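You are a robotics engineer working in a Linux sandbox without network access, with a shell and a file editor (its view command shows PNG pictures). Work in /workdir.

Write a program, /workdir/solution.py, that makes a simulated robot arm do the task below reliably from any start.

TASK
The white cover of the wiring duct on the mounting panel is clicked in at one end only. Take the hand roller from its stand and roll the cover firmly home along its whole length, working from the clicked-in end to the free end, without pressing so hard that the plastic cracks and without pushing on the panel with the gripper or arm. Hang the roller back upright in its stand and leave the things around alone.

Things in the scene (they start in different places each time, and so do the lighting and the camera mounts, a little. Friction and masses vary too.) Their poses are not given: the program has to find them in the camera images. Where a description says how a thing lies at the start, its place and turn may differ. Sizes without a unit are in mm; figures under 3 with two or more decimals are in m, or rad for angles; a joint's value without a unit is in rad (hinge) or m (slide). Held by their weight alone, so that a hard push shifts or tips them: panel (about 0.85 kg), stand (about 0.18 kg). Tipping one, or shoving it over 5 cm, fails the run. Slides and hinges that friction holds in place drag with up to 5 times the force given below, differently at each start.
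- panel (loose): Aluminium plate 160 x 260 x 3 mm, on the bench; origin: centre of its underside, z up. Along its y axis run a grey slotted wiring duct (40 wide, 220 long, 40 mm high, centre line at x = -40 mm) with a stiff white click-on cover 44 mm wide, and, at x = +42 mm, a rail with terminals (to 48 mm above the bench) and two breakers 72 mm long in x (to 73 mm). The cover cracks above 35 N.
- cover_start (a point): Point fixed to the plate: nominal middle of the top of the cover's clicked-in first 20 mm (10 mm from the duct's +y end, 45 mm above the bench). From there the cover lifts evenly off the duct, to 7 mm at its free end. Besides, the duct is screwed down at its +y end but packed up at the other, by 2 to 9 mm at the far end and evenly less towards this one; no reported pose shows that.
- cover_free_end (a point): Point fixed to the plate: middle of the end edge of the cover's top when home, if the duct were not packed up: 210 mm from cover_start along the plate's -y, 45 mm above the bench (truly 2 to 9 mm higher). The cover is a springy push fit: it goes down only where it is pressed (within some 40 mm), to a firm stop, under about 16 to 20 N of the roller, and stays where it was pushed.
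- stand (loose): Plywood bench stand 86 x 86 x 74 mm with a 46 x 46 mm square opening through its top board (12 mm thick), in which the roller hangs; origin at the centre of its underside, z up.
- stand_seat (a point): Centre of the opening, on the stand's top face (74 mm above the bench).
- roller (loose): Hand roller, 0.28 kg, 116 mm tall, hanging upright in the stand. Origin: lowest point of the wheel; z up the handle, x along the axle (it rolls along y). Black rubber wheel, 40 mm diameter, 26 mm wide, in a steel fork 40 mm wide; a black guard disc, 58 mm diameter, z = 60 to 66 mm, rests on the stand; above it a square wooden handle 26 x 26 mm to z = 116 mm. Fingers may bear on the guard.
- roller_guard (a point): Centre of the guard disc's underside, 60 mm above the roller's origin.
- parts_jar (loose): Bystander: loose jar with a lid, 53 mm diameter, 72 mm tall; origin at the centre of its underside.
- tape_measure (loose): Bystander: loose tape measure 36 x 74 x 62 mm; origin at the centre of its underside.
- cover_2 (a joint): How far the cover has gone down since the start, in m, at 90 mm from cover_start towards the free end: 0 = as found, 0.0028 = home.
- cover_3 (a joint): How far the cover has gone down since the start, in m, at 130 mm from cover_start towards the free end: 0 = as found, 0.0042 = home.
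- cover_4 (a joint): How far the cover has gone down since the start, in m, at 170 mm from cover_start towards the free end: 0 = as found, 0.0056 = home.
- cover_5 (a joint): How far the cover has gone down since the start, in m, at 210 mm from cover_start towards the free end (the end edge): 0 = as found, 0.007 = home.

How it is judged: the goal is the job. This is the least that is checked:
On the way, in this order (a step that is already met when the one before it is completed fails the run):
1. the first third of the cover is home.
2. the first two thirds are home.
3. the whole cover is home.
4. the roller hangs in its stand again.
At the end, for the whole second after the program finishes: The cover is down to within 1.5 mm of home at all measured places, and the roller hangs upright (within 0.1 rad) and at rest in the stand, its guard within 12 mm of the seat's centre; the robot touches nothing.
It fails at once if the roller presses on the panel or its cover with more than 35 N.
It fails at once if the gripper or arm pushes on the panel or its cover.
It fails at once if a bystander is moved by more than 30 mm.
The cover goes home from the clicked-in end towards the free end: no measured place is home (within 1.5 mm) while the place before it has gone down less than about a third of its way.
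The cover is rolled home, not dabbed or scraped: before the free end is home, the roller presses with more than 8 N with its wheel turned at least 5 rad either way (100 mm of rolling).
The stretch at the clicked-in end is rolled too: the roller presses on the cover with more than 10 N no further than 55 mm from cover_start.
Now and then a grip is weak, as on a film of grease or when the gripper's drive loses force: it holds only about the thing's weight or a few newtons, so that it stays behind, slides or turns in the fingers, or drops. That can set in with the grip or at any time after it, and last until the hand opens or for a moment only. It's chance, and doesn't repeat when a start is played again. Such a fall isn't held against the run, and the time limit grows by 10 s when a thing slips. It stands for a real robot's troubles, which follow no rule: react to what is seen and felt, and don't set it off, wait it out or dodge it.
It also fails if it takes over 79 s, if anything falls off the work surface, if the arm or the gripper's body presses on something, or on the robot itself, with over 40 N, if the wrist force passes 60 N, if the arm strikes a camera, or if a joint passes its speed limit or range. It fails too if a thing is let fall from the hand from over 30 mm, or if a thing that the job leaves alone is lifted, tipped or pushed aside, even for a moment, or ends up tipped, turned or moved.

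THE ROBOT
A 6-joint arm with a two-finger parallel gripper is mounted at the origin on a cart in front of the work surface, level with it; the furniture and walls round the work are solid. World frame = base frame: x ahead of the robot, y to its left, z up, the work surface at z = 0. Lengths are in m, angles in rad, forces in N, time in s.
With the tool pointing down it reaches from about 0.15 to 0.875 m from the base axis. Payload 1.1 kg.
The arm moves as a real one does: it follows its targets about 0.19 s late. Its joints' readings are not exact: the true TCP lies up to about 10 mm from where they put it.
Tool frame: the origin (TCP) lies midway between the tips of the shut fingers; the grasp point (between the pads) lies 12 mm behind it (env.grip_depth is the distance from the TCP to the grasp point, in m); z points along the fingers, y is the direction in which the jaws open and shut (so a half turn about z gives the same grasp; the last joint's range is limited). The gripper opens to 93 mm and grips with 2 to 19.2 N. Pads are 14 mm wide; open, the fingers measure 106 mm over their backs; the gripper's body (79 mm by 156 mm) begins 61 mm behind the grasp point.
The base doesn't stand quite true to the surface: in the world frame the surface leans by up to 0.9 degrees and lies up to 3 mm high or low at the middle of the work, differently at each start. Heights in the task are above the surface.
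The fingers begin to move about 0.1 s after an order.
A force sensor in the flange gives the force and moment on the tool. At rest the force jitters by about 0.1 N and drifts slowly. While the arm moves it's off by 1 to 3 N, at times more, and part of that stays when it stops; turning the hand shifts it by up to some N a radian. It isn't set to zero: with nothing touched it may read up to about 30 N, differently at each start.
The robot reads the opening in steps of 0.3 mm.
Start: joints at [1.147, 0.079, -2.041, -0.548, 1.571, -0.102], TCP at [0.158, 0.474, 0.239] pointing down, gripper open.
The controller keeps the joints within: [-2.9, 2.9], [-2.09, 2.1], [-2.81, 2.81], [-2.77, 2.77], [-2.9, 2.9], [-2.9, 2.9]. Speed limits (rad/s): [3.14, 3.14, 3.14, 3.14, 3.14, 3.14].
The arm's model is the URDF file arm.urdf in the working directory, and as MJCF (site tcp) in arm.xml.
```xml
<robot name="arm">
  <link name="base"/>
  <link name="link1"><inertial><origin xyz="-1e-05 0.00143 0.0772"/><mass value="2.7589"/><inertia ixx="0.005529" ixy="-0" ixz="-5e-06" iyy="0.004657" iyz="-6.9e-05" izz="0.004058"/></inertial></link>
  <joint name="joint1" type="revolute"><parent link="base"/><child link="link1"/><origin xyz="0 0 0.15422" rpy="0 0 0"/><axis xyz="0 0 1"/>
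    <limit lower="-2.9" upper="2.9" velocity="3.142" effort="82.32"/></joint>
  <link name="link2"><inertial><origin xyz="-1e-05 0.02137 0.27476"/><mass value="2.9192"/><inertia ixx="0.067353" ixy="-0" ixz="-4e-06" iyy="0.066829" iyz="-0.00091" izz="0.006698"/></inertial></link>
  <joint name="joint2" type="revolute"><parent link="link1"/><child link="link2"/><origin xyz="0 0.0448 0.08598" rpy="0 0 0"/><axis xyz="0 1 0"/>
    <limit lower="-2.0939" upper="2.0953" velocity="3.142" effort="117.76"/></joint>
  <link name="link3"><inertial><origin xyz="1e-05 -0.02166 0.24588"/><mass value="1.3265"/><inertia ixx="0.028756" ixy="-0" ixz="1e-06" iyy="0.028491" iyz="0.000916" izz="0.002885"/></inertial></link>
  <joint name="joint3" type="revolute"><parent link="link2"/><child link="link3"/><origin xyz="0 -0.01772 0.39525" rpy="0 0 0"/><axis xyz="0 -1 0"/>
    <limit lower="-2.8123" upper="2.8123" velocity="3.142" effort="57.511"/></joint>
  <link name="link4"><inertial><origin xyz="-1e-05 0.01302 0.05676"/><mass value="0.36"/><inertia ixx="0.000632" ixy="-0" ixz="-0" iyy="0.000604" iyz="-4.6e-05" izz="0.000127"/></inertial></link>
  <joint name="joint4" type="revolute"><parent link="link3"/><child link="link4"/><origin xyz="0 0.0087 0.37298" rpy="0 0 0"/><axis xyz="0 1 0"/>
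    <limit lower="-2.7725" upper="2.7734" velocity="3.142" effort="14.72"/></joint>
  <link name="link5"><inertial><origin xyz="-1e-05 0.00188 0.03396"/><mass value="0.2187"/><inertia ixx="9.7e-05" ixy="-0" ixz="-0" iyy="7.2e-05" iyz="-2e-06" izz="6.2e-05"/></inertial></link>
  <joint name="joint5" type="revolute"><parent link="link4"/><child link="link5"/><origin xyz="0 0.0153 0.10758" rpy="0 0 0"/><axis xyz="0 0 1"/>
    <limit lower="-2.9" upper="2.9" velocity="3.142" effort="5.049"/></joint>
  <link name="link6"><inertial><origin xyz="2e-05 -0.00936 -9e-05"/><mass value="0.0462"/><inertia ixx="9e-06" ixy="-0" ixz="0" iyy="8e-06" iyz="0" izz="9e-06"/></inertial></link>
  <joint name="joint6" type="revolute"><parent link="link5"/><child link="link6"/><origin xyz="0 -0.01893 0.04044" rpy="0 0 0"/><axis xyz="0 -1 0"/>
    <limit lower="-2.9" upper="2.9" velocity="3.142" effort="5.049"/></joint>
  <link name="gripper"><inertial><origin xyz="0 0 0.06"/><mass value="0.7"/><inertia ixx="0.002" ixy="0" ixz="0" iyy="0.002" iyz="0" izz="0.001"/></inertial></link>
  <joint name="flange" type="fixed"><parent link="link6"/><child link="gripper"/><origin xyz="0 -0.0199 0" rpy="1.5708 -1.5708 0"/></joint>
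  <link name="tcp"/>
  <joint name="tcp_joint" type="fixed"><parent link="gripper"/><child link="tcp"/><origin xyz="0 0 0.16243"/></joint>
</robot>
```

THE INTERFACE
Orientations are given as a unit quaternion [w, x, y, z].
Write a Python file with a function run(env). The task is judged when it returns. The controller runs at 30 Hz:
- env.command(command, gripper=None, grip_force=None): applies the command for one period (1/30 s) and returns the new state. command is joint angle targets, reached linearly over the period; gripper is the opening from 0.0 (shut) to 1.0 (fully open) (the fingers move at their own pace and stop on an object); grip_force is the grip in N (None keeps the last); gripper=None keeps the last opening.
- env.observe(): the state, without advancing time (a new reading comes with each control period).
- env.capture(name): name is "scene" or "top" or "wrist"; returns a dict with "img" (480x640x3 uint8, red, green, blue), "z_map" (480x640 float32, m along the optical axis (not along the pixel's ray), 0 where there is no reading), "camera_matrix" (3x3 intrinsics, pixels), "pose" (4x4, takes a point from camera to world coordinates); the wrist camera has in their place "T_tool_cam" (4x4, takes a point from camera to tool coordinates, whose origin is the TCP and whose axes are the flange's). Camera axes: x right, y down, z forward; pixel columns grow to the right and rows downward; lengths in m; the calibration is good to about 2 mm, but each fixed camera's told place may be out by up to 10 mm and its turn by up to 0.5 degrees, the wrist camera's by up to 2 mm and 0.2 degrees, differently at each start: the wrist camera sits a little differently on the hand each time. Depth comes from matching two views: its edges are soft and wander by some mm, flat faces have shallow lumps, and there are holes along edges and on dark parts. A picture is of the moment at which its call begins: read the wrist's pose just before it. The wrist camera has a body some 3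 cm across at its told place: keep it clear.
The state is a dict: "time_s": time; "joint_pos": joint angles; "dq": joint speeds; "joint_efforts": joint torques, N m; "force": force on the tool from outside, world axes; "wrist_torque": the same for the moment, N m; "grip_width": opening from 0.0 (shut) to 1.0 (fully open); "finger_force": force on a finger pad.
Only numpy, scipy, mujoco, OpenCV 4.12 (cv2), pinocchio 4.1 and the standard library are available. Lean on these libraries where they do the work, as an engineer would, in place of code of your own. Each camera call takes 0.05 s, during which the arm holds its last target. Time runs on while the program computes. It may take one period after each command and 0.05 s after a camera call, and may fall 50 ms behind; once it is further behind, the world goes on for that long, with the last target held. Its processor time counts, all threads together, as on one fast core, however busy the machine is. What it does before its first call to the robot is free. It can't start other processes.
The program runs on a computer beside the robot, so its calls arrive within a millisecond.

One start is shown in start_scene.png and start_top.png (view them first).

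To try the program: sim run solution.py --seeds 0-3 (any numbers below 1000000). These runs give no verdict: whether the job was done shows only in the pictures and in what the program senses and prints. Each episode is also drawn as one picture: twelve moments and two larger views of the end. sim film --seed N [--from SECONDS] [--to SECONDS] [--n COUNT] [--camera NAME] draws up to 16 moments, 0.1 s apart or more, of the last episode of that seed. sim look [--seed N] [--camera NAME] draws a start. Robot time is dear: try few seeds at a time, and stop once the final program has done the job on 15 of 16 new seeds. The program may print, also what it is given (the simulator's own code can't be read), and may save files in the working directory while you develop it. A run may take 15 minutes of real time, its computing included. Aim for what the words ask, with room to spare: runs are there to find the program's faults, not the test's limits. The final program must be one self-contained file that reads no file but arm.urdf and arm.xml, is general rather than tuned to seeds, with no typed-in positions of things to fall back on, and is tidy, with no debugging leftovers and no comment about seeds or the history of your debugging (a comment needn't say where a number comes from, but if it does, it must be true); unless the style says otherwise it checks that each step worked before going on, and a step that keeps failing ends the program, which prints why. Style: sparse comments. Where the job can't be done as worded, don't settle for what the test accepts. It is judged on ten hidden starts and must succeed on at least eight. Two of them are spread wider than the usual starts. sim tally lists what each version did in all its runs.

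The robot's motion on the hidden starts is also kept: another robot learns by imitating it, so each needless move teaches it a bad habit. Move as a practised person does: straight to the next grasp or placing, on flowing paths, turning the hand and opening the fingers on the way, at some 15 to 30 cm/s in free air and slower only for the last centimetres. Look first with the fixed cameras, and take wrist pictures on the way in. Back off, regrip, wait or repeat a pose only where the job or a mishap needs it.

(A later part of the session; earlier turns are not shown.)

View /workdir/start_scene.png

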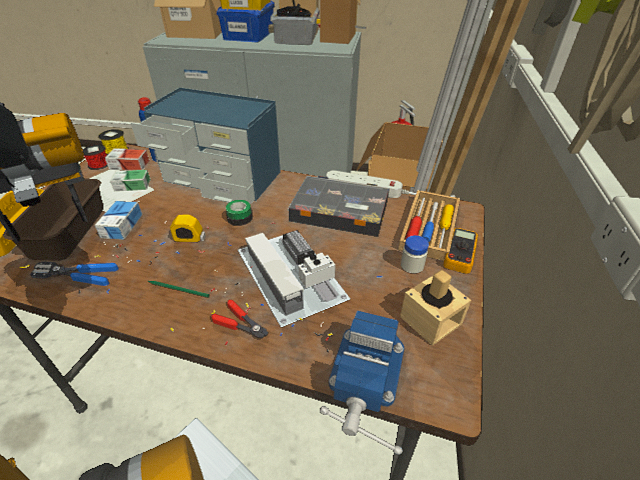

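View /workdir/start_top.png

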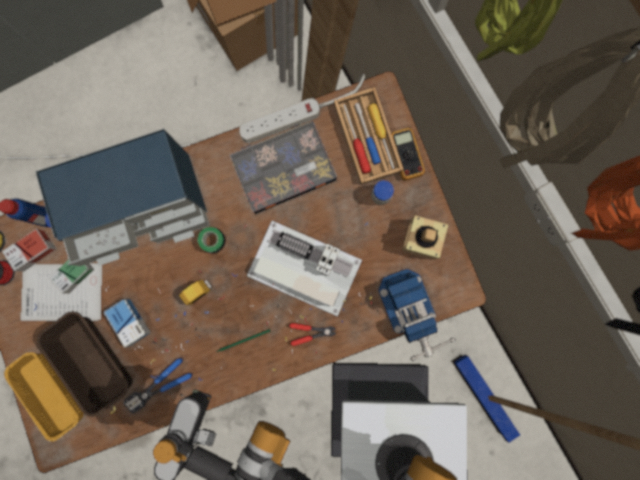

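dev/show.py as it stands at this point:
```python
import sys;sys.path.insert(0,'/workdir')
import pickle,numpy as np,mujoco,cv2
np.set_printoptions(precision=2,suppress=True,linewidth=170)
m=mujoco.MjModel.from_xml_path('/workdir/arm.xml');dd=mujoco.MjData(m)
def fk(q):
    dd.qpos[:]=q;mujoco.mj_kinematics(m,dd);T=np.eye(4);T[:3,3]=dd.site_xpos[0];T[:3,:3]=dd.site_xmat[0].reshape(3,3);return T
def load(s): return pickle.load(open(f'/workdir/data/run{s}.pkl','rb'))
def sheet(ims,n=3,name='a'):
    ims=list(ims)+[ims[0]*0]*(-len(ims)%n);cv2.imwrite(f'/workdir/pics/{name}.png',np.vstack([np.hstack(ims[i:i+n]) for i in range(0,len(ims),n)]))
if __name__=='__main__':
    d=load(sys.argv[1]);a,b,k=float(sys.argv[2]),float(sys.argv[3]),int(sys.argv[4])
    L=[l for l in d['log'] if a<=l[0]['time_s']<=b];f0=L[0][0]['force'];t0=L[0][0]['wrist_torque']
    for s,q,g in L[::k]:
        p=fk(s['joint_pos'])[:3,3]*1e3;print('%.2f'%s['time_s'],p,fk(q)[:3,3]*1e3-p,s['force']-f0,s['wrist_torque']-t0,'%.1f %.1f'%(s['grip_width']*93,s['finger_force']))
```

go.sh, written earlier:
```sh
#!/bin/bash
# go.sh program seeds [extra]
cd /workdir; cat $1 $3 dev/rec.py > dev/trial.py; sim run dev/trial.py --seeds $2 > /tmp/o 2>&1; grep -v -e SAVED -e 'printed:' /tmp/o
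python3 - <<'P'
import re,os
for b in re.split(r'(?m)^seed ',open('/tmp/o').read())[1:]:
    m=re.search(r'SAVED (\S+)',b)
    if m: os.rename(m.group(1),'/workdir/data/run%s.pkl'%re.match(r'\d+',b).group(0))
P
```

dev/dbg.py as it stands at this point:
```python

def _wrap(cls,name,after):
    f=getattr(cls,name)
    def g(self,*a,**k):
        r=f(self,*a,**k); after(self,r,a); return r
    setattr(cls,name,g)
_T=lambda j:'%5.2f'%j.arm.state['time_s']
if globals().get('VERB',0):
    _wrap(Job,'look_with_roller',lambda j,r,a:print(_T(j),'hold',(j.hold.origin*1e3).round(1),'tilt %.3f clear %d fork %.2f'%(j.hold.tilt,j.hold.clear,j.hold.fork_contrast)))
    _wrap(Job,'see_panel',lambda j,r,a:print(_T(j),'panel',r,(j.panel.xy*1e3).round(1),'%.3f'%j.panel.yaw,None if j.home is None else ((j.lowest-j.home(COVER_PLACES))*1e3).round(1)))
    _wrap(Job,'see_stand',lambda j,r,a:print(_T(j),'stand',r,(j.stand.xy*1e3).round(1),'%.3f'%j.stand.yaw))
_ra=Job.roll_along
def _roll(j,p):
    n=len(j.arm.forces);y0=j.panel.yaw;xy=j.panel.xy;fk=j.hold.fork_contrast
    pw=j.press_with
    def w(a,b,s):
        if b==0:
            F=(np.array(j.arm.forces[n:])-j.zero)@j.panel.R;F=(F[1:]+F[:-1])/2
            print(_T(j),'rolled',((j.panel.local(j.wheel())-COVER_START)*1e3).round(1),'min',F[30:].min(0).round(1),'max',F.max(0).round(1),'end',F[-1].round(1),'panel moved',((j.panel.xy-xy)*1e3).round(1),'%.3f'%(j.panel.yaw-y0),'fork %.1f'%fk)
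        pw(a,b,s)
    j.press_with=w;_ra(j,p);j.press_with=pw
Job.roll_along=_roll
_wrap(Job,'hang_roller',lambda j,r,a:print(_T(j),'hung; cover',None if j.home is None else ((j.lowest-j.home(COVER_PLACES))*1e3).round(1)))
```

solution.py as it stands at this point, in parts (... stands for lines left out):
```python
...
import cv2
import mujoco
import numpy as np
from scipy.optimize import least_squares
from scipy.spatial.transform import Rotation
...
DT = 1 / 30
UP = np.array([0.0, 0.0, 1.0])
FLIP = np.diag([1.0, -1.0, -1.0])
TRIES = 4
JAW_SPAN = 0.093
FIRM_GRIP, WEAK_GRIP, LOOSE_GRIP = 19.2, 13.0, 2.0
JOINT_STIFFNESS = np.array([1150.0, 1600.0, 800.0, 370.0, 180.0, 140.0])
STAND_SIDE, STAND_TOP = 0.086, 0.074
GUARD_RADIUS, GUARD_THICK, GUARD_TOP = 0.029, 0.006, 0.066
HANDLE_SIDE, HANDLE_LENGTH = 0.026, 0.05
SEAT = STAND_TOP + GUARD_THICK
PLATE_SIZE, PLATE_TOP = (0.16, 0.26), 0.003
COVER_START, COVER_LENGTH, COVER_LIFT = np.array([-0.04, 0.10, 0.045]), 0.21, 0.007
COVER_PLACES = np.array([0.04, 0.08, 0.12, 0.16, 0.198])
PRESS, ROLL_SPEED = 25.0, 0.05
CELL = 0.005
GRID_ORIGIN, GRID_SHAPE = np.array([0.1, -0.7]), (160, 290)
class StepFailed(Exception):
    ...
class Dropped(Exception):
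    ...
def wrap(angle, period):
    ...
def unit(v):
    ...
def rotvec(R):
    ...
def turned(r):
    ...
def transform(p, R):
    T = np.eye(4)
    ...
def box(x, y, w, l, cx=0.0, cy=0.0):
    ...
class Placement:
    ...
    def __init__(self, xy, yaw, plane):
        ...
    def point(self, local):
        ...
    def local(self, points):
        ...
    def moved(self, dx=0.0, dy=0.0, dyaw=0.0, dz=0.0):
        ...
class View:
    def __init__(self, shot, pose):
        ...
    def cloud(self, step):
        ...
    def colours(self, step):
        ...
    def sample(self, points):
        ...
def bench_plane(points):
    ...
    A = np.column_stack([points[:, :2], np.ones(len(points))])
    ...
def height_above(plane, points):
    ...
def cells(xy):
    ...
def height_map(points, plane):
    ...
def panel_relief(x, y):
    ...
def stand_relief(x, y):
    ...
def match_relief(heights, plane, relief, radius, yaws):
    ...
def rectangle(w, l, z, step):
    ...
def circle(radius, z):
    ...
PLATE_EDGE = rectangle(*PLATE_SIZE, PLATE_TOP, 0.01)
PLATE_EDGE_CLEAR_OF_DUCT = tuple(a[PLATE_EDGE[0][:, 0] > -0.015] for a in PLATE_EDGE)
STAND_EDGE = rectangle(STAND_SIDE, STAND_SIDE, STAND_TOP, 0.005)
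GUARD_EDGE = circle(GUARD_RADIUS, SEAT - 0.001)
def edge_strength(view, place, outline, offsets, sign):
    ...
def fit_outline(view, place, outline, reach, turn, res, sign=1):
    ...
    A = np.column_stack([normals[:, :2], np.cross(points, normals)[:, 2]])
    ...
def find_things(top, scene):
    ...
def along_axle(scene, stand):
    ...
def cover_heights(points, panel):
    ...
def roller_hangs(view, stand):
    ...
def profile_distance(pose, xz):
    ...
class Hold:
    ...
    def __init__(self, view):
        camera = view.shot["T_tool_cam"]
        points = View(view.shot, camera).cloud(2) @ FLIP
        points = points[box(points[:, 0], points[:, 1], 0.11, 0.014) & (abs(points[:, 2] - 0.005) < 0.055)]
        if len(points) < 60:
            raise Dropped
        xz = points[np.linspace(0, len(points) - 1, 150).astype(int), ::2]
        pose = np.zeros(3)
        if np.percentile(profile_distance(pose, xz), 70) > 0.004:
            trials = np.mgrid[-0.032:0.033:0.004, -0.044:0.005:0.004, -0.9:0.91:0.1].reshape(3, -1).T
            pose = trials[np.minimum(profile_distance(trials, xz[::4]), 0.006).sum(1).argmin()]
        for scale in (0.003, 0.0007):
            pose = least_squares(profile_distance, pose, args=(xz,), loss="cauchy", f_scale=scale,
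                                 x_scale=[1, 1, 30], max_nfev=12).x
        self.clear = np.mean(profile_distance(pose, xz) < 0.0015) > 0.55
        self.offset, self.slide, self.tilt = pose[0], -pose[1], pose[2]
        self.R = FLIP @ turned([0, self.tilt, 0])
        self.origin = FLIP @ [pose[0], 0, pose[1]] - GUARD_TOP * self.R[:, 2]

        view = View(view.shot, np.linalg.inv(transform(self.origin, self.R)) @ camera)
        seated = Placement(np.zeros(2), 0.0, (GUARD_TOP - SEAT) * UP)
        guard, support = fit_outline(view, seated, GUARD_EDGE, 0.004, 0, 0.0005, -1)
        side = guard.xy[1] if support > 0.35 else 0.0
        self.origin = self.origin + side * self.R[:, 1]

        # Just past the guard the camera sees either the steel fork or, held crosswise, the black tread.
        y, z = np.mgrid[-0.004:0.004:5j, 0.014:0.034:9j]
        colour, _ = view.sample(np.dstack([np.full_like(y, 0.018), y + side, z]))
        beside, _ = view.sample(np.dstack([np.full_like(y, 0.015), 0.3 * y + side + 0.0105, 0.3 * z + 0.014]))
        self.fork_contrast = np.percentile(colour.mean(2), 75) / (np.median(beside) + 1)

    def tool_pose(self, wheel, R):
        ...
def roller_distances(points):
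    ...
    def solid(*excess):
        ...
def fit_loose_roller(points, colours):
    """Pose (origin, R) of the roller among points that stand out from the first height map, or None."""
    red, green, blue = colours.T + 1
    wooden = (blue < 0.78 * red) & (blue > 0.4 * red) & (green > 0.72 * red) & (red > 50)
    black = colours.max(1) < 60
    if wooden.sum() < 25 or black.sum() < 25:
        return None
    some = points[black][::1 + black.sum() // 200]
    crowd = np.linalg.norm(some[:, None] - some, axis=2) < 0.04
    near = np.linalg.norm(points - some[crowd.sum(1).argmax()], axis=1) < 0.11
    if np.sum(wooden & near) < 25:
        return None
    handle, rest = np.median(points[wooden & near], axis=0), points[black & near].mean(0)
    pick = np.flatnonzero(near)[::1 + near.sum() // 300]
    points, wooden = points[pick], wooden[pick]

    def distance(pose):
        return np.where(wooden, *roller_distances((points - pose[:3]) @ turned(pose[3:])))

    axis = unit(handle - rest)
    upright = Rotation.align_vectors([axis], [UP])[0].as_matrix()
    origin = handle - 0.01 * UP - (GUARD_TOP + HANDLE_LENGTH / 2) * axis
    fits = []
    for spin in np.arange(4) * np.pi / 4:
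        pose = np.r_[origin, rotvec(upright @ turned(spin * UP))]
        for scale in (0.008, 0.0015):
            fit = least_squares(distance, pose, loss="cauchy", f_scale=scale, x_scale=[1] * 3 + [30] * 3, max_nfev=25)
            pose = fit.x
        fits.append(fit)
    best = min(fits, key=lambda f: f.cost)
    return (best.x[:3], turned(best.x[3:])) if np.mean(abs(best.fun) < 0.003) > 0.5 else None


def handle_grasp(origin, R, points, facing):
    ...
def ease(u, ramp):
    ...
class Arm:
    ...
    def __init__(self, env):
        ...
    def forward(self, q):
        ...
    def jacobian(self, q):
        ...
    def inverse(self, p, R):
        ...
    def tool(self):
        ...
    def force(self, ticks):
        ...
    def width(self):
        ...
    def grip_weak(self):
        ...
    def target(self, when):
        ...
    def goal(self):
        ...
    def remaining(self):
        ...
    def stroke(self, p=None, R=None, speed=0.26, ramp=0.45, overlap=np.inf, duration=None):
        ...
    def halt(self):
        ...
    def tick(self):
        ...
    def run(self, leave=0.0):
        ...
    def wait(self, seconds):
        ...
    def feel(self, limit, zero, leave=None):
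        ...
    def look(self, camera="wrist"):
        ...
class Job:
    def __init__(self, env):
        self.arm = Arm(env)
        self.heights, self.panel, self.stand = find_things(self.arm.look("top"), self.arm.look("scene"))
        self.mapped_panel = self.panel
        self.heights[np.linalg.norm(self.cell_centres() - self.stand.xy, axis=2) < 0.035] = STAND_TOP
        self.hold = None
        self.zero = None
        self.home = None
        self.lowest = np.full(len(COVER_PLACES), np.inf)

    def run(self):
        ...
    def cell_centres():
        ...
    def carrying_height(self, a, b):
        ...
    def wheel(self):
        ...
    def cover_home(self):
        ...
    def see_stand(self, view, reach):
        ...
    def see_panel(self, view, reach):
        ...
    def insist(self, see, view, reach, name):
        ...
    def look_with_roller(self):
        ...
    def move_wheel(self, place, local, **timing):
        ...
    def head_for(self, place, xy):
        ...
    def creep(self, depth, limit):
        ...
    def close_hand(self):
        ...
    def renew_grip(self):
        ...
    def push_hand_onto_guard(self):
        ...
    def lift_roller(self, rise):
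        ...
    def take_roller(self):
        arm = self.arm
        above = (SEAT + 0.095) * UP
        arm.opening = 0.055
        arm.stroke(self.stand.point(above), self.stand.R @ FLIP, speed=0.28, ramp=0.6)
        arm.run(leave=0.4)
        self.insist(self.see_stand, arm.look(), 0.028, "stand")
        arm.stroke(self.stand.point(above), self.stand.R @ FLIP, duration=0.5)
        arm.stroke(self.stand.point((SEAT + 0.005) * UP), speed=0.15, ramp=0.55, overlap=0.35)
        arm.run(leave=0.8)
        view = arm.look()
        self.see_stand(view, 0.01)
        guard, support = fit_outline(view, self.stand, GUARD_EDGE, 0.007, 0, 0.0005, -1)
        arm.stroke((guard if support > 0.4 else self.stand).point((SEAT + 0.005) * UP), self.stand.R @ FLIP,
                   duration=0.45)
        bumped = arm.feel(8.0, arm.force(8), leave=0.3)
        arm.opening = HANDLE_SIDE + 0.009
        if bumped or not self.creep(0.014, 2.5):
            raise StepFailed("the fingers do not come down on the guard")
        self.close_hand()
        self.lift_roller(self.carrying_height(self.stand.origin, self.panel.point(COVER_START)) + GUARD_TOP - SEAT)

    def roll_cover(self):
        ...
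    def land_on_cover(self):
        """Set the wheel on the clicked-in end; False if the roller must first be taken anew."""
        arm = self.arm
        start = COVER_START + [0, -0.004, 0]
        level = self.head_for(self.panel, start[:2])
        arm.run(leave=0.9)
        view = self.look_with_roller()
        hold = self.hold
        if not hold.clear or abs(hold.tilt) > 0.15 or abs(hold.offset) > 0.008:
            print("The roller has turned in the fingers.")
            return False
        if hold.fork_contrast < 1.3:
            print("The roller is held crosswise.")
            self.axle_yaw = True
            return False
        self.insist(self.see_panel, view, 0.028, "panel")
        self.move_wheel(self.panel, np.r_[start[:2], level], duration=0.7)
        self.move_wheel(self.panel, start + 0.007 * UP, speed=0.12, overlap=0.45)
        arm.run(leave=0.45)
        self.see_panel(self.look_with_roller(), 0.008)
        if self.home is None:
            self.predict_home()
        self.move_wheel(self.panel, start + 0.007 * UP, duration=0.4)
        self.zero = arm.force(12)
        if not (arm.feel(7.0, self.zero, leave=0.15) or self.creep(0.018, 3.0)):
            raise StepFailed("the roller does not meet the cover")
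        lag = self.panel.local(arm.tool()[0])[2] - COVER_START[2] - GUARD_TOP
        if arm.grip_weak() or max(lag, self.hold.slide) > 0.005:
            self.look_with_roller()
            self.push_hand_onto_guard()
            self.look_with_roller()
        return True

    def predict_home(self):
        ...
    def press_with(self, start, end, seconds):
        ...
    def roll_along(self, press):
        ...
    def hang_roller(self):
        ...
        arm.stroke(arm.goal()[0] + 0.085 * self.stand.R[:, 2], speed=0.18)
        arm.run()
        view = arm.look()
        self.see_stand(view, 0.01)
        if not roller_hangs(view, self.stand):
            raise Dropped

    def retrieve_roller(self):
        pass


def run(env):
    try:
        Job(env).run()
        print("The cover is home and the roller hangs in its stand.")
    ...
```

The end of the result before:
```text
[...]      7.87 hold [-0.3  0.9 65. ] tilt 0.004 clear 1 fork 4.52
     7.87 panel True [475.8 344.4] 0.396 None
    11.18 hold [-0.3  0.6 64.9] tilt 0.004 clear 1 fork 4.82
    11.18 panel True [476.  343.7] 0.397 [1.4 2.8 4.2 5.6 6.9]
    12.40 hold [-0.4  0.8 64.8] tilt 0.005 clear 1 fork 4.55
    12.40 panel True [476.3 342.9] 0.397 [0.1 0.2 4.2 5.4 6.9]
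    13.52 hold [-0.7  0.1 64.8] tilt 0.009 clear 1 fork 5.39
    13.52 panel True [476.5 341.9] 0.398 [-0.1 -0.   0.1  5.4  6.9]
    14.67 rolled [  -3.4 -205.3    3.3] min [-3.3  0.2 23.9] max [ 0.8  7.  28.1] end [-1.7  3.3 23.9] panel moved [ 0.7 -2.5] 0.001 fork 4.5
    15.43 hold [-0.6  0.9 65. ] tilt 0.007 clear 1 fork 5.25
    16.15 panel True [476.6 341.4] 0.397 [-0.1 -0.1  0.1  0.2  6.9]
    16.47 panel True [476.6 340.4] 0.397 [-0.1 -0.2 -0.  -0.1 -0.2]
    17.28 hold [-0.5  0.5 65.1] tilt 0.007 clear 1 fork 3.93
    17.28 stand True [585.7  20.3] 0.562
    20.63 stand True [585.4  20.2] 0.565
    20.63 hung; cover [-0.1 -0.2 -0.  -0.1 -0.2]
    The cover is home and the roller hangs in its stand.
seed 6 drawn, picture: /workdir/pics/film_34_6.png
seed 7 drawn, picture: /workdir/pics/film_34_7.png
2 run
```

```bash
cd /workdir/dev; cat > v8.py <<'E'
from show import *
from solution import *
import sys
k=int(sys.argv[1]);d=load(k)
V=[(s['time_s'],View(c,c['pose'] if n!='wrist' else fk(s['joint_pos'])@c['T_tool_cam'])) for n,s,c in d['shots']]
_,p,_=find_things(V[0][1],V[1][1]);t0,v=V[6];h=Hold(v)
p=Placement(p.xy,p.yaw,bench_plane(v.cloud(4)));p,_=fit_outline(v,p,PLATE_EDGE_CLEAR_OF_DUCT,.025,.05,.0007)
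L=[l for l in d['log'] if t0+.4<l[0]['time_s']<t0+7];f0=np.mean([l[0]['force'] for l in L[:8]],0);m0=np.mean([l[0]['wrist_torque'] for l in L[:8]],0)
for s,q,g in L[::6]:
    T=fk(s['joint_pos']);w=T[:3,3]+T[:3,:3]@h.origin;F=(s['force']-f0)@p.R;M=(s['wrist_torque']-m0)@p.R
    print('%.2f'%s['time_s'],(p.local(w)-COVER_START)*1e3,rotvec(p.R.T@T[:3,:3]@h.R)*1e3,F,M,'Fx from moment %.1f'%(-M[1]/.227))
E
python3 v8.py 6; python3 -c "
from show import *
sheet([cv2.resize(np.uint8(255*(load(k)['shots'][i][2]['img'][220:340,210:370,::-1]/255)**.6),(640,480),interpolation=2) for k,i in ((9,4),(9,5),(1,5),(6,9),(6,6),(6,7))])"
```

View /workdir/pics/a.png

```text
8.54 [-0.25 -5.47 12.72] [-2.01 -0.95 -1.32] [ 0.13 -0.18 -0.05] [-0.    0.01  0.01] Fx from moment -0.0
8.74 [ 0.21 -4.31  7.32] [-0.34 -0.53 -0.64] [0.1  0.35 0.18] [ 0.01 -0.   -0.  ] Fx from moment 0.0
8.94 [ 0.2  -4.06  4.55] [-0.01 -0.58 -0.33] [-0.11 -0.49 -0.4 ] [0.   0.01 0.01] Fx from moment -0.0
9.14 [ 0.08 -4.05  1.74] [-0.03 -0.19 -0.24] [-0.02 -0.18  0.18] [ 0.01 -0.01  0.01] Fx from moment 0.1
9.34 [ 1.01 -3.41  0.38] [ 1.72 -3.19  0.08] [-2.65 -0.72  7.35] [0.07 0.63 0.01] Fx from moment -2.8
9.54 [ 0.7  -3.34  0.25] [ 1.51 -1.88  0.29] [-2.11 -0.32 11.83] [0.12 0.47 0.02] Fx from moment -2.1
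9.74 [ 0.22 -3.39  0.06] [ 1.43 -0.62  0.28] [-0.36  0.14 20.76] [0.2  0.11 0.01] Fx from moment -0.5
9.94 [ 0.05 -3.41 -0.02] [ 1.41 -0.25  0.28] [ 0.33  0.42 23.7 ] [ 0.25 -0.02  0.02] Fx from moment 0.1
10.14 [ 0.12 -4.99 -0.03] [3.07 0.13 1.74] [-0.14  1.87 27.51] [ 0.45  0.16 -0.03] Fx from moment -0.7
10.34 [ -0.42 -12.12  -0.13] [1.91 1.78 1.45] [-0.8   2.05 25.32] [0.43 0.13 0.01] Fx from moment -0.6
10.54 [ -0.83 -20.54   0.23] [3.52 2.66 3.17] [-0.49  3.22 25.61] [0.62 0.32 0.01] Fx from moment -1.4
10.74 [ -1.19 -30.15   0.67] [4.2  3.28 5.85] [-2.77  3.34 26.09] [ 0.68  0.57 -0.02] Fx from moment -2.5
10.94 [ -1.8  -38.45   1.17] [9.05 4.28 9.7 ] [-3.79  6.66 26.68] [ 1.49  0.67 -0.  ] Fx from moment -3.0
11.14 [ -1.97 -50.33   1.7 ] [ 2.89  4.01 12.89] [-2.53  0.98 27.13] [0.29 0.8  0.03] Fx from moment -3.5
11.34 [ -2.61 -60.2    2.09] [ 4.16  5.11 16.09] [-3.28  3.34 26.84] [ 0.68  0.82 -0.06] Fx from moment -3.6
11.59 [ -3.13 -70.91   2.62] [ 4.65  5.55 20.92] [-3.77  3.46 26.43] [ 0.88  0.86 -0.05] Fx from moment -3.8
11.79 [ -3.59 -78.08   3.07] [ 8.68  5.61 28.34] [-3.46  6.43 25.99] [1.53 0.82 0.  ] Fx from moment -3.6
11.99 [ -3.51 -90.26   3.65] [ 1.88  5.28 33.  ] [-4.54  0.92 25.97] [0.28 0.94 0.02] Fx from moment -4.1
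12.19 [  -3.8  -100.2     3.99] [ 3.21  5.64 36.62] [-4.37  3.36 25.76] [0.71 1.02 0.01] Fx from moment -4.5
12.39 [  -4.07 -108.83    4.49] [ 7.18  5.64 40.36] [-5.27  6.28 26.83] [1.36 1.17 0.04] Fx from moment -5.2
12.59 [  -4.21 -117.9     4.95] [ 8.81  5.61 44.14] [-3.04  5.89 24.77] [1.55 0.81 0.06] Fx from moment -3.6
12.84 [  -4.03 -131.23    5.59] [ 1.28  5.26 46.08] [-4.11  1.94 23.85] [0.25 0.81 0.07] Fx from moment -3.6
13.04 [  -4.1  -140.31    5.88] [ 2.89  5.09 49.11] [-4.73  3.12 24.52] [0.78 1.03 0.05] Fx from moment -4.6
13.24 [  -4.14 -148.02    6.34] [ 8.65  4.76 52.88] [-4.88  7.07 26.6 ] [1.64 1.21 0.07] Fx from moment -5.3
13.44 [  -4.24 -157.68    6.82] [ 8.88  4.96 55.18] [-5.24  7.72 25.91] [1.66 1.15 0.03] Fx from moment -5.1
13.64 [  -4.29 -169.33    7.45] [ 4.15  4.81 56.03] [-2.61  2.84 26.26] [0.62 0.82 0.08] Fx from moment -3.6
13.89 [  -4.54 -181.      7.86] [ 5.66  4.93 56.94] [-3.62  4.95 27.  ] [1.19 0.93 0.07] Fx from moment -4.1
14.09 [  -4.53 -187.75    8.24] [ 9.11  4.84 62.03] [-4.3   8.23 26.59] [1.77 0.99 0.04] Fx from moment -4.4
14.29 [  -4.63 -196.38    8.69] [ 9.09  5.2  65.23] [-3.58  7.23 25.98] [1.56 0.84 0.05] Fx from moment -3.7
14.49 [  -4.8  -202.98    9.04] [ 8.41  5.45 67.46] [-2.76  6.26 25.03] [1.37 0.72 0.03] Fx from moment -3.2
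14.69 [  -4.95 -207.76    9.32] [ 4.6   5.66 68.82] [-1.74  3.21 23.45] [0.72 0.44 0.06] Fx from moment -1.9
14.89 [  -5.05 -209.74    9.43] [ 2.12  5.84 69.98] [-1.14  2.14 23.21] [0.34 0.26 0.04] Fx from moment -1.2
15.09 [  -4.97 -210.51    9.5 ] [ 0.62  5.43 70.9 ] [-0.96  0.89 20.48] [0.13 0.27 0.06] Fx from moment -1.2
```

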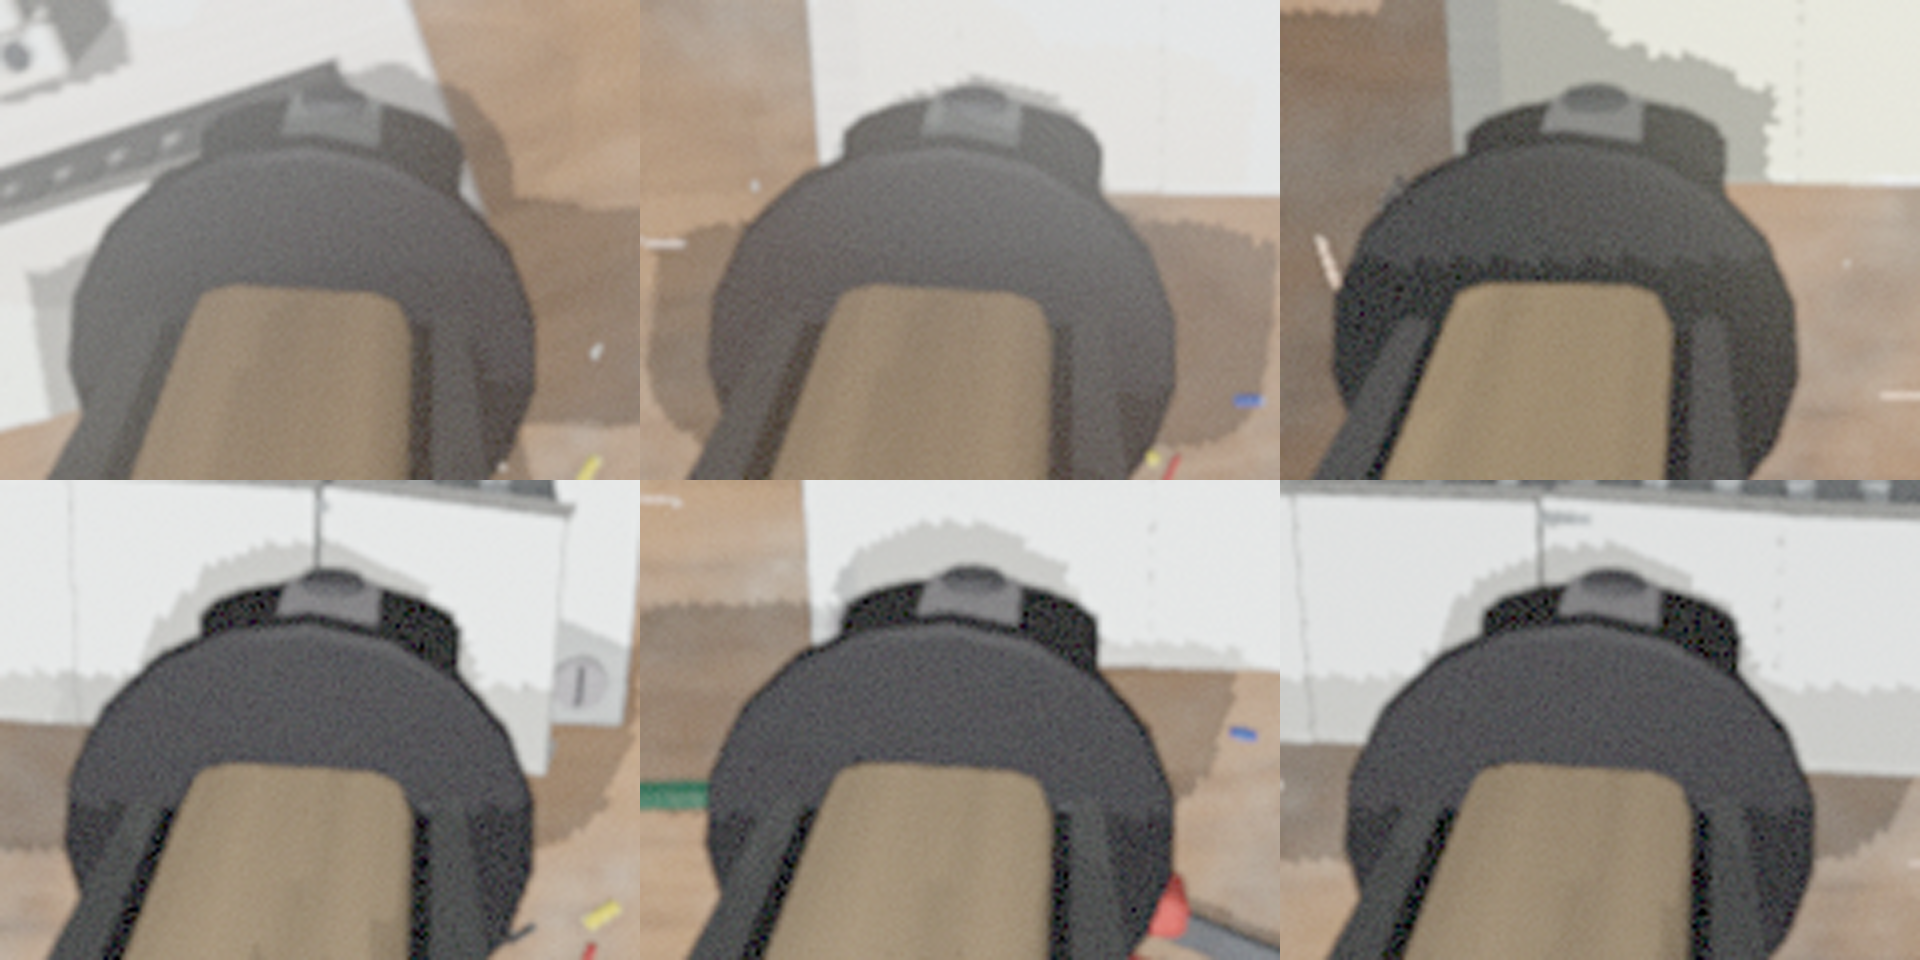

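```bash
cd /workdir; python3 - <<'E'
s=open('solution.py').read()
def rep(a,b):
    global s
    assert s.count(a)==1,(s.count(a),a); s=s.replace(a,b)
rep('''        self.origin = FLIP @ [pose[0], 0, pose[1]] - GUARD_TOP * self.R[:, 2]

''','''        self.origin = FLIP @ [pose[0], 0, pose[1]] - GUARD_TOP * self.R[:, 2]

        # Friction can jam the handle a few degrees askew between the pads.
        x, y, z = ((points @ FLIP - self.origin) @ self.R).T
        face = box(x, z, 0.006, 0.032, HANDLE_SIDE / 2, GUARD_TOP + 0.022)
        if face.sum() > 40:
            self.R = self.R @ turned(-np.clip(np.polyfit(y[face], x[face], 1)[0], -0.12, 0.12) * UP)

''')
rep("self.fork_contrast = np.percentile(colour.mean(2), 75) / (np.median(beside) + 1)","self.fork_contrast = np.percentile(colour.mean(2), 75) - np.median(beside)")
rep('''        if hold.fork_contrast < 1.3:
            print("The roller is held crosswise.")
            self.axle_yaw = True
''','''        if hold.fork_contrast < 9:
            print("The roller is held crosswise.")
            self.crosswise = True
''')
rep('''        self.zero = None
''','''        self.crosswise = False
        self.zero = None
''')
rep('''        above = (SEAT + 0.095) * UP
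''','''        if self.crosswise:
            self.stand = Placement(self.stand.xy, wrap(self.stand.yaw + np.pi / 2, np.pi), self.stand.plane)
            self.crosswise = False
        above = (SEAT + 0.095) * UP
''')
a=s.index("    black = colours.max");b=s.index("    pick = np.flatnonzero")
s=s[:a]+'''    if len(points) < 80:
        return None
    some = points[::1 + len(points) // 300]
    crowd = np.linalg.norm(some[:, None] - some, axis=2) < 0.05
    near = np.linalg.norm(points - some[crowd.sum(1).argmax()], axis=1) < 0.1
    if min(np.sum(near & wooden), np.sum(near & ~wooden)) < 25:
        return None
    handle, rest = np.median(points[near & wooden], axis=0), np.median(points[near & ~wooden], axis=0)
'''+s[b:]
rep('''    def retrieve_roller(self):
        pass
''','''    def find_fallen_roller(self, view):
        """Fit the roller to whatever stands higher than in the first height map."""
        self.see_panel(view, 0.02)
        points, colours = view.cloud(2), view.colours(2)
        height = height_above(bench_plane(points[::7]), points)
        shift = self.panel.xy - self.mapped_panel.xy
        before = cv2.dilate(self.heights, np.ones((3, 3), np.uint8))[cells(points[:, :2] - shift)]
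        new = (height > before + 0.01) & (height < 0.14)
        return fit_loose_roller(points[new], colours[new]), points[height < 0.14]

    def retrieve_roller(self):
        """Find the fallen roller and see that it hangs in the stand again."""
        arm = self.arm
        arm.halt()
        arm.holding, arm.opening, arm.load = False, 0.07, np.zeros(6)
        here = arm.tool()[0][:2]
        arm.stroke(np.r_[here, 0.21], speed=0.18)
        for xy in (here, self.panel.xy, self.stand.xy, 0.7 * self.panel.xy):
            arm.stroke(np.r_[xy, 0.21], self.panel.R @ FLIP, overlap=0.5)
            arm.run()
            arm.wait(0.2)
            view = arm.look()
            self.see_stand(view, 0.028)
            if roller_hangs(view, self.stand):
                return
            pose, points = self.find_fallen_roller(view)
            if pose is not None:
                break
        else:
            raise StepFailed("the fallen roller is not to be found with its handle free")
        self.pick_up(pose, points)
        self.let_swing_upright()
        self.head_for(self.stand, [0, 0])
        self.hang_roller()

    def pick_up(self, pose, points):
        arm = self.arm
        arm.opening = 0.044
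        for standoff in (0.1, 0.01):
            grasp = handle_grasp(*pose, points, arm.goal()[1][:, 0])
            if grasp is None:
                raise StepFailed("the fingers cannot get at the fallen roller's handle")
            p, R = grasp
            if standoff > 0.05:
                arm.stroke(p - standoff * R[:, 2] + 0.03 * UP, R)
                arm.run()
                arm.wait(0.2)
                closer, more = self.find_fallen_roller(arm.look())
                if closer is not None:
                    pose, points = closer, more
        arm.stroke(p - 0.08 * R[:, 2], R, ramp=0.3)
        arm.stroke(p - 0.01 * R[:, 2], speed=0.08, overlap=0.25)
        arm.stroke(p, speed=0.02, ramp=0.25, overlap=0.25)
        arm.wait(0.5)
        arm.feel(4.0, arm.force(6))
        self.close_hand()
        arm.stroke(np.r_[p[:2], 0.23], speed=0.12)
        arm.stroke(R=Placement(p[:2], np.arctan2(R[1, 0], R[0, 0]), self.stand.plane).R @ FLIP, overlap=0.9)
        arm.run()

    def let_swing_upright(self):
        """Ease the pinch until the roller's weight turns it wheel-down."""
        arm = self.arm
        for grip in (10.0, 7.0, 5.0, 4.0, 3.0, 2.5):
            arm.grip = grip
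            arm.wait(0.7)
            self.look_with_roller()
            if self.hold.clear and abs(self.hold.tilt) < 0.3:
                break
        self.close_hand()
        self.look_with_roller()
        if not self.hold.clear:
            raise StepFailed("the roller does not swing upright")
''')
open('solution.py','w').write(s)
E
sed -i "s/'tilt %.3f clear %d fork %.2f'%(j.hold.tilt,/'tilt %.3f twist %.3f slide %.4f clear %d fork %.2f'%(j.hold.tilt,rotvec(FLIP@j.hold.R)[2],j.hold.slide,/" dev/dbg.py
cd dev; cat > v7.py <<'E'
from show import *
from solution import *
for k in (0,1,2,3,4,5,6,7,8,9):
    o=[]
    for n,s,c in load(k)['shots'][4:]:
        if n=='wrist' and abs(s['grip_width']*93-26)<2: h=Hold(View(c,None));o.append((h.fork_contrast,rotvec(FLIP@h.R)[2]*1e3))
    print(k,*np.array(o).T.round())
E
python3 v7.py
cat > inj.py <<'E'

# fault injection for testing: MODE at DELAY seconds after the first firm grip
class _Inj:
    def __init__(s,env): s.env=env;s.t0=None;s.done=False;s.st=env.observe()
    def observe(s): return s.env.observe()
    def capture(s,n): return s.env.capture(n)
    def command(s,q,g,f):
        t=s.st['time_s']
        if s.t0 is None and g==0: s.t0=t
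        on=s.t0 is not None and not s.done and t>s.t0+DELAY
        if on:
            if not hasattr(s,'t1'): s.t1=t;print('INJECT',MODE,t)
            if g>0.2 or t>s.t1+LAST: s.done=True
            elif MODE=='weak': f=2.0
            else: g=0.0268/0.093 if MODE=='grease' else 0.04/0.093
        s.st=s.env.command(q,g,f)
        if on and MODE=='grease': s.st=dict(s.st,finger_force=20.0)
        return s.st
_r0=run
def run(env): _r0(_Inj(env))
E
cd ..; echo "MODE='drop';DELAY=2.5;LAST=0.4" > dev/m.py; dev/go.sh solution.py 6,9 "dev/verb.py dev/dbg.py dev/m.py dev/inj.py"
```

```text
0 [72. 74. 74. 73.] [42. 41. 10. 24.]
1 [53. 57. 52. 46. 47. 52.] [-48. -30. -34.  -2. -19. -20.]
2 [74. 70. 72. 70. 68. 68.] [ 26. -19.  11.   6.   1.   2.]
3 [1.] [-4.]
4 [-2.] [10.]
5 [51. 50. 52. 50. 47. 59.] [-13.   2.   5.  21.  11.   9.]
6 [92. 68. 67. 64. 64. 67. 67. 68. 76.] [-46. -40. -42. -29. -34. -41. -50. -26. -40.]
7 [60. 49. 50. 52. 51. 51. 52. 52. 52. 63.] [-55. -31. -43. -37. -49. -35. -54. -56. -52. -53.]
8 [71. 70. 65. 65. 64. 66.] [-55. -74. -57. -53. -62. -31.]
9 [25. 32. 24. 18. 27. 31.] [-40. -60. -43. -14.  -4. -22.]
seed 6: stopped at 59.47 s: the program stopped with an error, or used up its computing time (59.47 s, 0.35 s of it while the program computed)
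  peaks (forces smoothed over 0.04 s; joint_speed as a share of its limit): {'wrist_N': 25.25, 'joint_speed': 0.4}
    Traceback (most recent call last):
      File "/workdir/dev/trial.py", line 988, in run
        _pk.dump(dict(log=r.log,shots=r.shots),open(name,'wb'))
        ~~~~~~~~^^^^^^^^^^^^^^^^^^^^^^^^^^^^^^^^^^^^^^^^^^^^^^^
    OSError: [Errno 27] File too large
     2.91 stand True [584.1 -72.9] 0.331
     3.42 stand True [583.4 -73.4] 0.331
     5.67 hold [-0.2  1.8 64.3] tilt 0.001 twist -0.049 slide -0.0017 clear 1 fork 128.00
     7.26 hold [-0.1  1.8 64.3] tilt -0.000 twist -0.044 slide -0.0017 clear 1 fork 68.00
     7.26 panel True [495.  258.3] 0.371 None
    INJECT drop 7.4083
    The roller slipped out of the hand.
     9.57 stand False [583.4 -73.4] 0.331
     9.57 panel True [494.5 261.3] 0.368 None
    11.59 panel True [496.3 262.5] 0.367 None
    16.88 hold [-33.8   0.   91.4] tilt 0.249 twist 0.000 slide 0.0274 clear 0 fork 22.00
    17.63 hold [-96.7   0.   12.3] tilt 1.209 twist 0.000 slide -0.0110 clear 0 fork 35.67
    18.38 hold [84.9  0.  59.8] tilt -0.827 twist 0.027 slide 0.0151 clear 1 fork 82.00
    19.13 hold [86.6  0.  57.5] tilt -0.856 twist -0.002 slide 0.0142 clear 1 fork 81.33
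    19.88 hold [-13.9   1.4  94.9] tilt 0.230 twist 0.006 slide 0.0306 clear 1 fork 1.67
    20.23 hold [-13.8   1.5  94.8] tilt 0.231 twist 0.023 slide 0.0305 clear 1 fork 3.67
    22.38 hold [-14.6   1.6  94.6] tilt 0.239 twist 0.017 slide 0.0305 clear 1 fork 6.00
    22.38 stand True [583.6 -74.6] 0.335
    25.73 stand True [583.2 -74.4] 0.333
    25.73 hung; cover None
    26.55 stand True [583.3 -74.1] 0.337
    27.07 stand True [583.4 -73.8] 0.335
    29.32 hold [ 0.2  1.8 64.2] tilt -0.000 twist 0.025 slide -0.0018 clear 1 fork 12.33
    30.90 hold [ 0.2  2.  64.1] tilt 0.001 twist 0.012 slide -0.0019 clear 1 fork 0.00
    The roller is held crosswise.
    33.85 hold [-0.3  1.7 64.2] tilt 0.004 twist 0.020 slide -0.0018 clear 1 fork -0.67
    33.85 stand True [583.8 -73.7] 0.334
    37.17 stand True [583.5 -73.6] 0.337
    37.17 hung; cover None
    38.68 stand True [582.3 -72.7] -1.235
    39.20 stand True [582.2 -71.9] -1.230
    41.42 hold [ 0.9  1.7 64.2] tilt -0.005 twist 0.008 slide -0.0018 clear 1 fork 29.33
    43.00 hold [ 1.4  1.8 64.3] tilt -0.012 twist 0.002 slide -0.0017 clear 1 fork 66.67
    43.00 panel True [493.8 259.4] 0.367 None
    43.92 hold [ 0.5  1.8 64.3] tilt -0.002 twist 0.003 slide -0.0017 clear 1 fork 67.33
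    43.92 panel True [494.4 261.3] 0.367 None
    47.13 hold [ 0.4  1.7 64.1] tilt 0.002 twist 0.018 slide -0.0019 clear 1 fork 65.33
    47.13 panel True [494.6 260.6] 0.367 [1.6 3.5 2.6 6.  7.3]
    48.32 hold [-0.3  1.7 64.2] tilt 0.009 twist 0.004 slide -0.0018 clear 1 fork 67.00
    48.32 panel True [494.8 259.8] 0.368 [0.7 0.6 2.6 5.7 7.2]
    49.47 hold [ 0.6  1.8 64.2] tilt -0.002 twist 0.022 slide -0.0018 clear 1 fork 68.33
    49.47 panel True [494.9 259. ] 0.368 [0.5 0.4 0.4 5.7 5.8]
    50.62 rolled [  -1.5 -206.3    8.6] min [-2.8  0.6 22.4] max [ 1.4  8.  27.7] end [ 1.1  2.1 22.5] panel moved [ 0.5 -2.4] 0.000 fork 67.3
    51.42 hold [ 0.2  1.9 64.2] tilt 0.003 twist 0.011 slide -0.0018 clear 1 fork 69.00
    52.13 panel True [494.7 258.7] 0.367 [0.5 0.4 0.4 0.4 0.3]
    53.68 hold [ 1.1  1.8 64.2] tilt -0.007 twist 0.000 slide -0.0018 clear 1 fork 76.00
    53.68 stand True [581.9 -72.4] -1.236
    57.00 stand True [581.9 -72.1] -1.231
    The roller slipped out of the hand.
    59.42 stand True [583.8 -73.5] -1.238
    The cover is home and the roller hangs in its stand.
seed 9: stopped at 64.63 s: the program stopped with an error, or used up its computing time (64.63 s, 0.31 s of it while the program computed)
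  peaks (forces smoothed over 0.04 s; joint_speed as a share of its limit): {'wrist_N': 26.3, 'joint_speed': 0.52}
    Traceback (most recent call last):
      File "/workdir/dev/trial.py", line 988, in run
        _pk.dump(dict(log=r.log,shots=r.shots),open(name,'wb'))
        ~~~~~~~~^^^^^^^^^^^^^^^^^^^^^^^^^^^^^^^^^^^^^^^^^^^^^^^
    OSError: [Errno 27] File too large
     2.75 stand True [602.3   8.6] -0.260
     3.27 stand True [601.2   8.6] -0.260
     5.48 hold [-0.2  1.8 65. ] tilt -0.004 twist -0.027 slide -0.0010 clear 1 fork 35.00
     6.77 hold [-0.5  1.8 65.2] tilt 0.000 twist 0.020 slide -0.0008 clear 1 fork 27.33
     6.77 panel True [533.1 257.8] 0.272 None
    INJECT drop 7.2167
    The roller slipped out of the hand.
     9.17 stand False [601.2   8.6] -0.260
     9.17 panel True [533.7 259.8] 0.271 None
    11.18 panel True [534.4 262.7] 0.271 None
    16.86 hold [113.4   0.   27.6] tilt -1.029 twist -0.010 slide -0.0064 clear 0 fork -2.67
    17.61 hold [62.7  1.7 65.6] tilt -0.765 twist 0.006 slide 0.0180 clear 1 fork 3.00
    18.36 hold [61.8  2.2 66.1] tilt -0.754 twist 0.015 slide 0.0180 clear 1 fork 1.33
    19.11 hold [61.5  2.1 66.5] tilt -0.749 twist 0.012 slide 0.0181 clear 1 fork 2.67
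    19.86 hold [29.3  1.9 85.1] tilt -0.386 twist 0.006 slide 0.0240 clear 1 fork 2.67
    20.61 hold [28.8  1.9 85.2] tilt -0.381 twist 0.020 slide 0.0240 clear 1 fork 2.67
    20.96 hold [30.3  1.9 84.8] tilt -0.396 twist 0.026 slide 0.0239 clear 1 fork 4.00
    23.41 hold [29.1  2.1 84.9] tilt -0.385 twist 0.027 slide 0.0238 clear 1 fork -2.00
    23.41 stand True [601.7   8.4] -0.262
    26.73 stand True [601.4   8.4] -0.262
    26.73 hung; cover None
    27.54 stand True [601.7   8.5] -0.261
    28.06 stand True [601.2   8.7] -0.261
    30.27 hold [-0.   1.9 64.8] tilt -0.004 twist 0.016 slide -0.0012 clear 1 fork -3.33
    31.56 hold [-1.7  1.9 64.9] tilt 0.012 twist 0.006 slide -0.0011 clear 1 fork -2.67
    The roller is held crosswise.
    34.17 hold [-0.3  2.1 64.9] tilt -0.002 twist 0.015 slide -0.0011 clear 1 fork -3.67
    34.17 stand True [601.2   8.6] -0.259
    37.52 stand True [601.    8.7] -0.258
    37.52 hung; cover None
    39.08 stand True [603.2   9.8] 1.313
    39.59 stand True [603.5  10.4] 1.309
    41.81 hold [-1.4  1.8 65. ] tilt -0.005 twist 0.007 slide -0.0010 clear 1 fork 25.67
    43.12 hold [-1.9  1.7 65. ] tilt 0.001 twist 0.012 slide -0.0010 clear 1 fork 23.00
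    43.12 panel True [535.1 258.5] 0.268 None
    44.01 hold [-1.9  1.6 65. ] tilt 0.003 twist 0.010 slide -0.0010 clear 1 fork 22.67
    44.01 panel True [533.4 260. ] 0.270 None
    47.33 hold [-2.3  1.5 64.9] tilt 0.005 twist -0.004 slide -0.0011 clear 1 fork 23.00
    47.33 panel True [533.7 258.8] 0.270 [0.9 3.3 4.5 5.6 6.7]
    48.54 hold [-2.7  1.5 64.9] tilt 0.010 twist 0.004 slide -0.0011 clear 1 fork 108.67
    48.54 panel True [533.9 258. ] 0.270 [0.9 3.3 4.5 5.6 6.7]
    49.69 hold [-3.5  2.  64.6] tilt 0.020 twist -0.007 slide -0.0014 clear 1 fork 24.67
    49.69 panel True [534.  257.1] 0.270 [0.9 0.7 4.5 5.6 6.7]
    50.84 rolled [  -2.9 -206.3    6.5] min [-3.1  1.2 23.1] max [ 1.4  8.5 28.5] end [-1.2  4.3 24.3] panel moved [ 0.6 -2.9] 0.001 fork 22.7
    51.61 hold [-2.5  1.8 64.8] tilt 0.009 twist -0.000 slide -0.0012 clear 1 fork 21.67
    52.33 panel True [534.3 256.7] 0.273 [0.9 0.7 0.3 5.6 6.7]
    52.64 panel True [534.5 256. ] 0.275 [ 0.5  0.4  0.1  5.6 -0.4]
    52.96 panel False [534.5 256. ] 0.275 [ 0.5  0.4  0.1  5.6 -0.4]
    The cover is not yet seen home.
    53.88 hold [-2.5  1.7 64.7] tilt 0.009 twist 0.017 slide -0.0013 clear 1 fork 25.00
    53.88 panel True [535.1 258.4] 0.269 [ 0.5  0.4  0.1  5.6 -0.4]
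    54.79 hold [-2.9  2.  64.8] tilt 0.014 twist 0.009 slide -0.0011 clear 1 fork 32.33
    54.79 panel True [533.4 259.9] 0.270 [ 0.5  0.4  0.1  5.6 -0.4]
    58.08 hold [-3.2  1.9 64.8] tilt 0.017 twist -0.003 slide -0.0012 clear 1 fork 25.00
    58.08 panel True [533.6 258.7] 0.271 [ 0.5  0.4  0.1  5.6 -0.4]
    59.26 hold [-2.2  1.7 65. ] tilt 0.009 twist 0.012 slide -0.0010 clear 1 fork 25.00
    59.26 panel True [533.9 257.9] 0.271 [ 0.5  0.4  0.1  5.6 -0.4]
    60.44 hold [-3.1  1.9 64.7] tilt 0.016 twist -0.006 slide -0.0013 clear 1 fork 24.00
    60.44 panel True [534. 257.] 0.271 [ 0.5  0.4  0.1  5.6 -0.4]
    61.59 rolled [  -2.7 -205.2    6.2] min [-3.   1.2 26.1] max [ 0.9  5.3 29.2] end [-1.3  4.7 26.3] panel moved [ 0.6 -2.9] 0.001 fork 32.3
    62.39 hold [-2.3  1.7 64.9] tilt 0.008 twist 0.013 slide -0.0011 clear 1 fork 26.33
    63.11 panel True [534.3 256.4] 0.274 [ 0.5  0.4  0.1 -0.  -0.4]
    64.16 hold [-2.8  1.8 64.7] tilt 0.013 twist 0.027 slide -0.0013 clear 1 fork 36.33
    64.16 stand False [603.5  10.4] 1.309
    64.58 stand False [603.5  10.4] 1.309
    Stopped: the wrist camera does not find the stand.
seed 6 drawn, picture: /workdir/pics/film_36_6.png
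seed 9 drawn, picture: /workdir/pics/film_36_9.png
2 run
```

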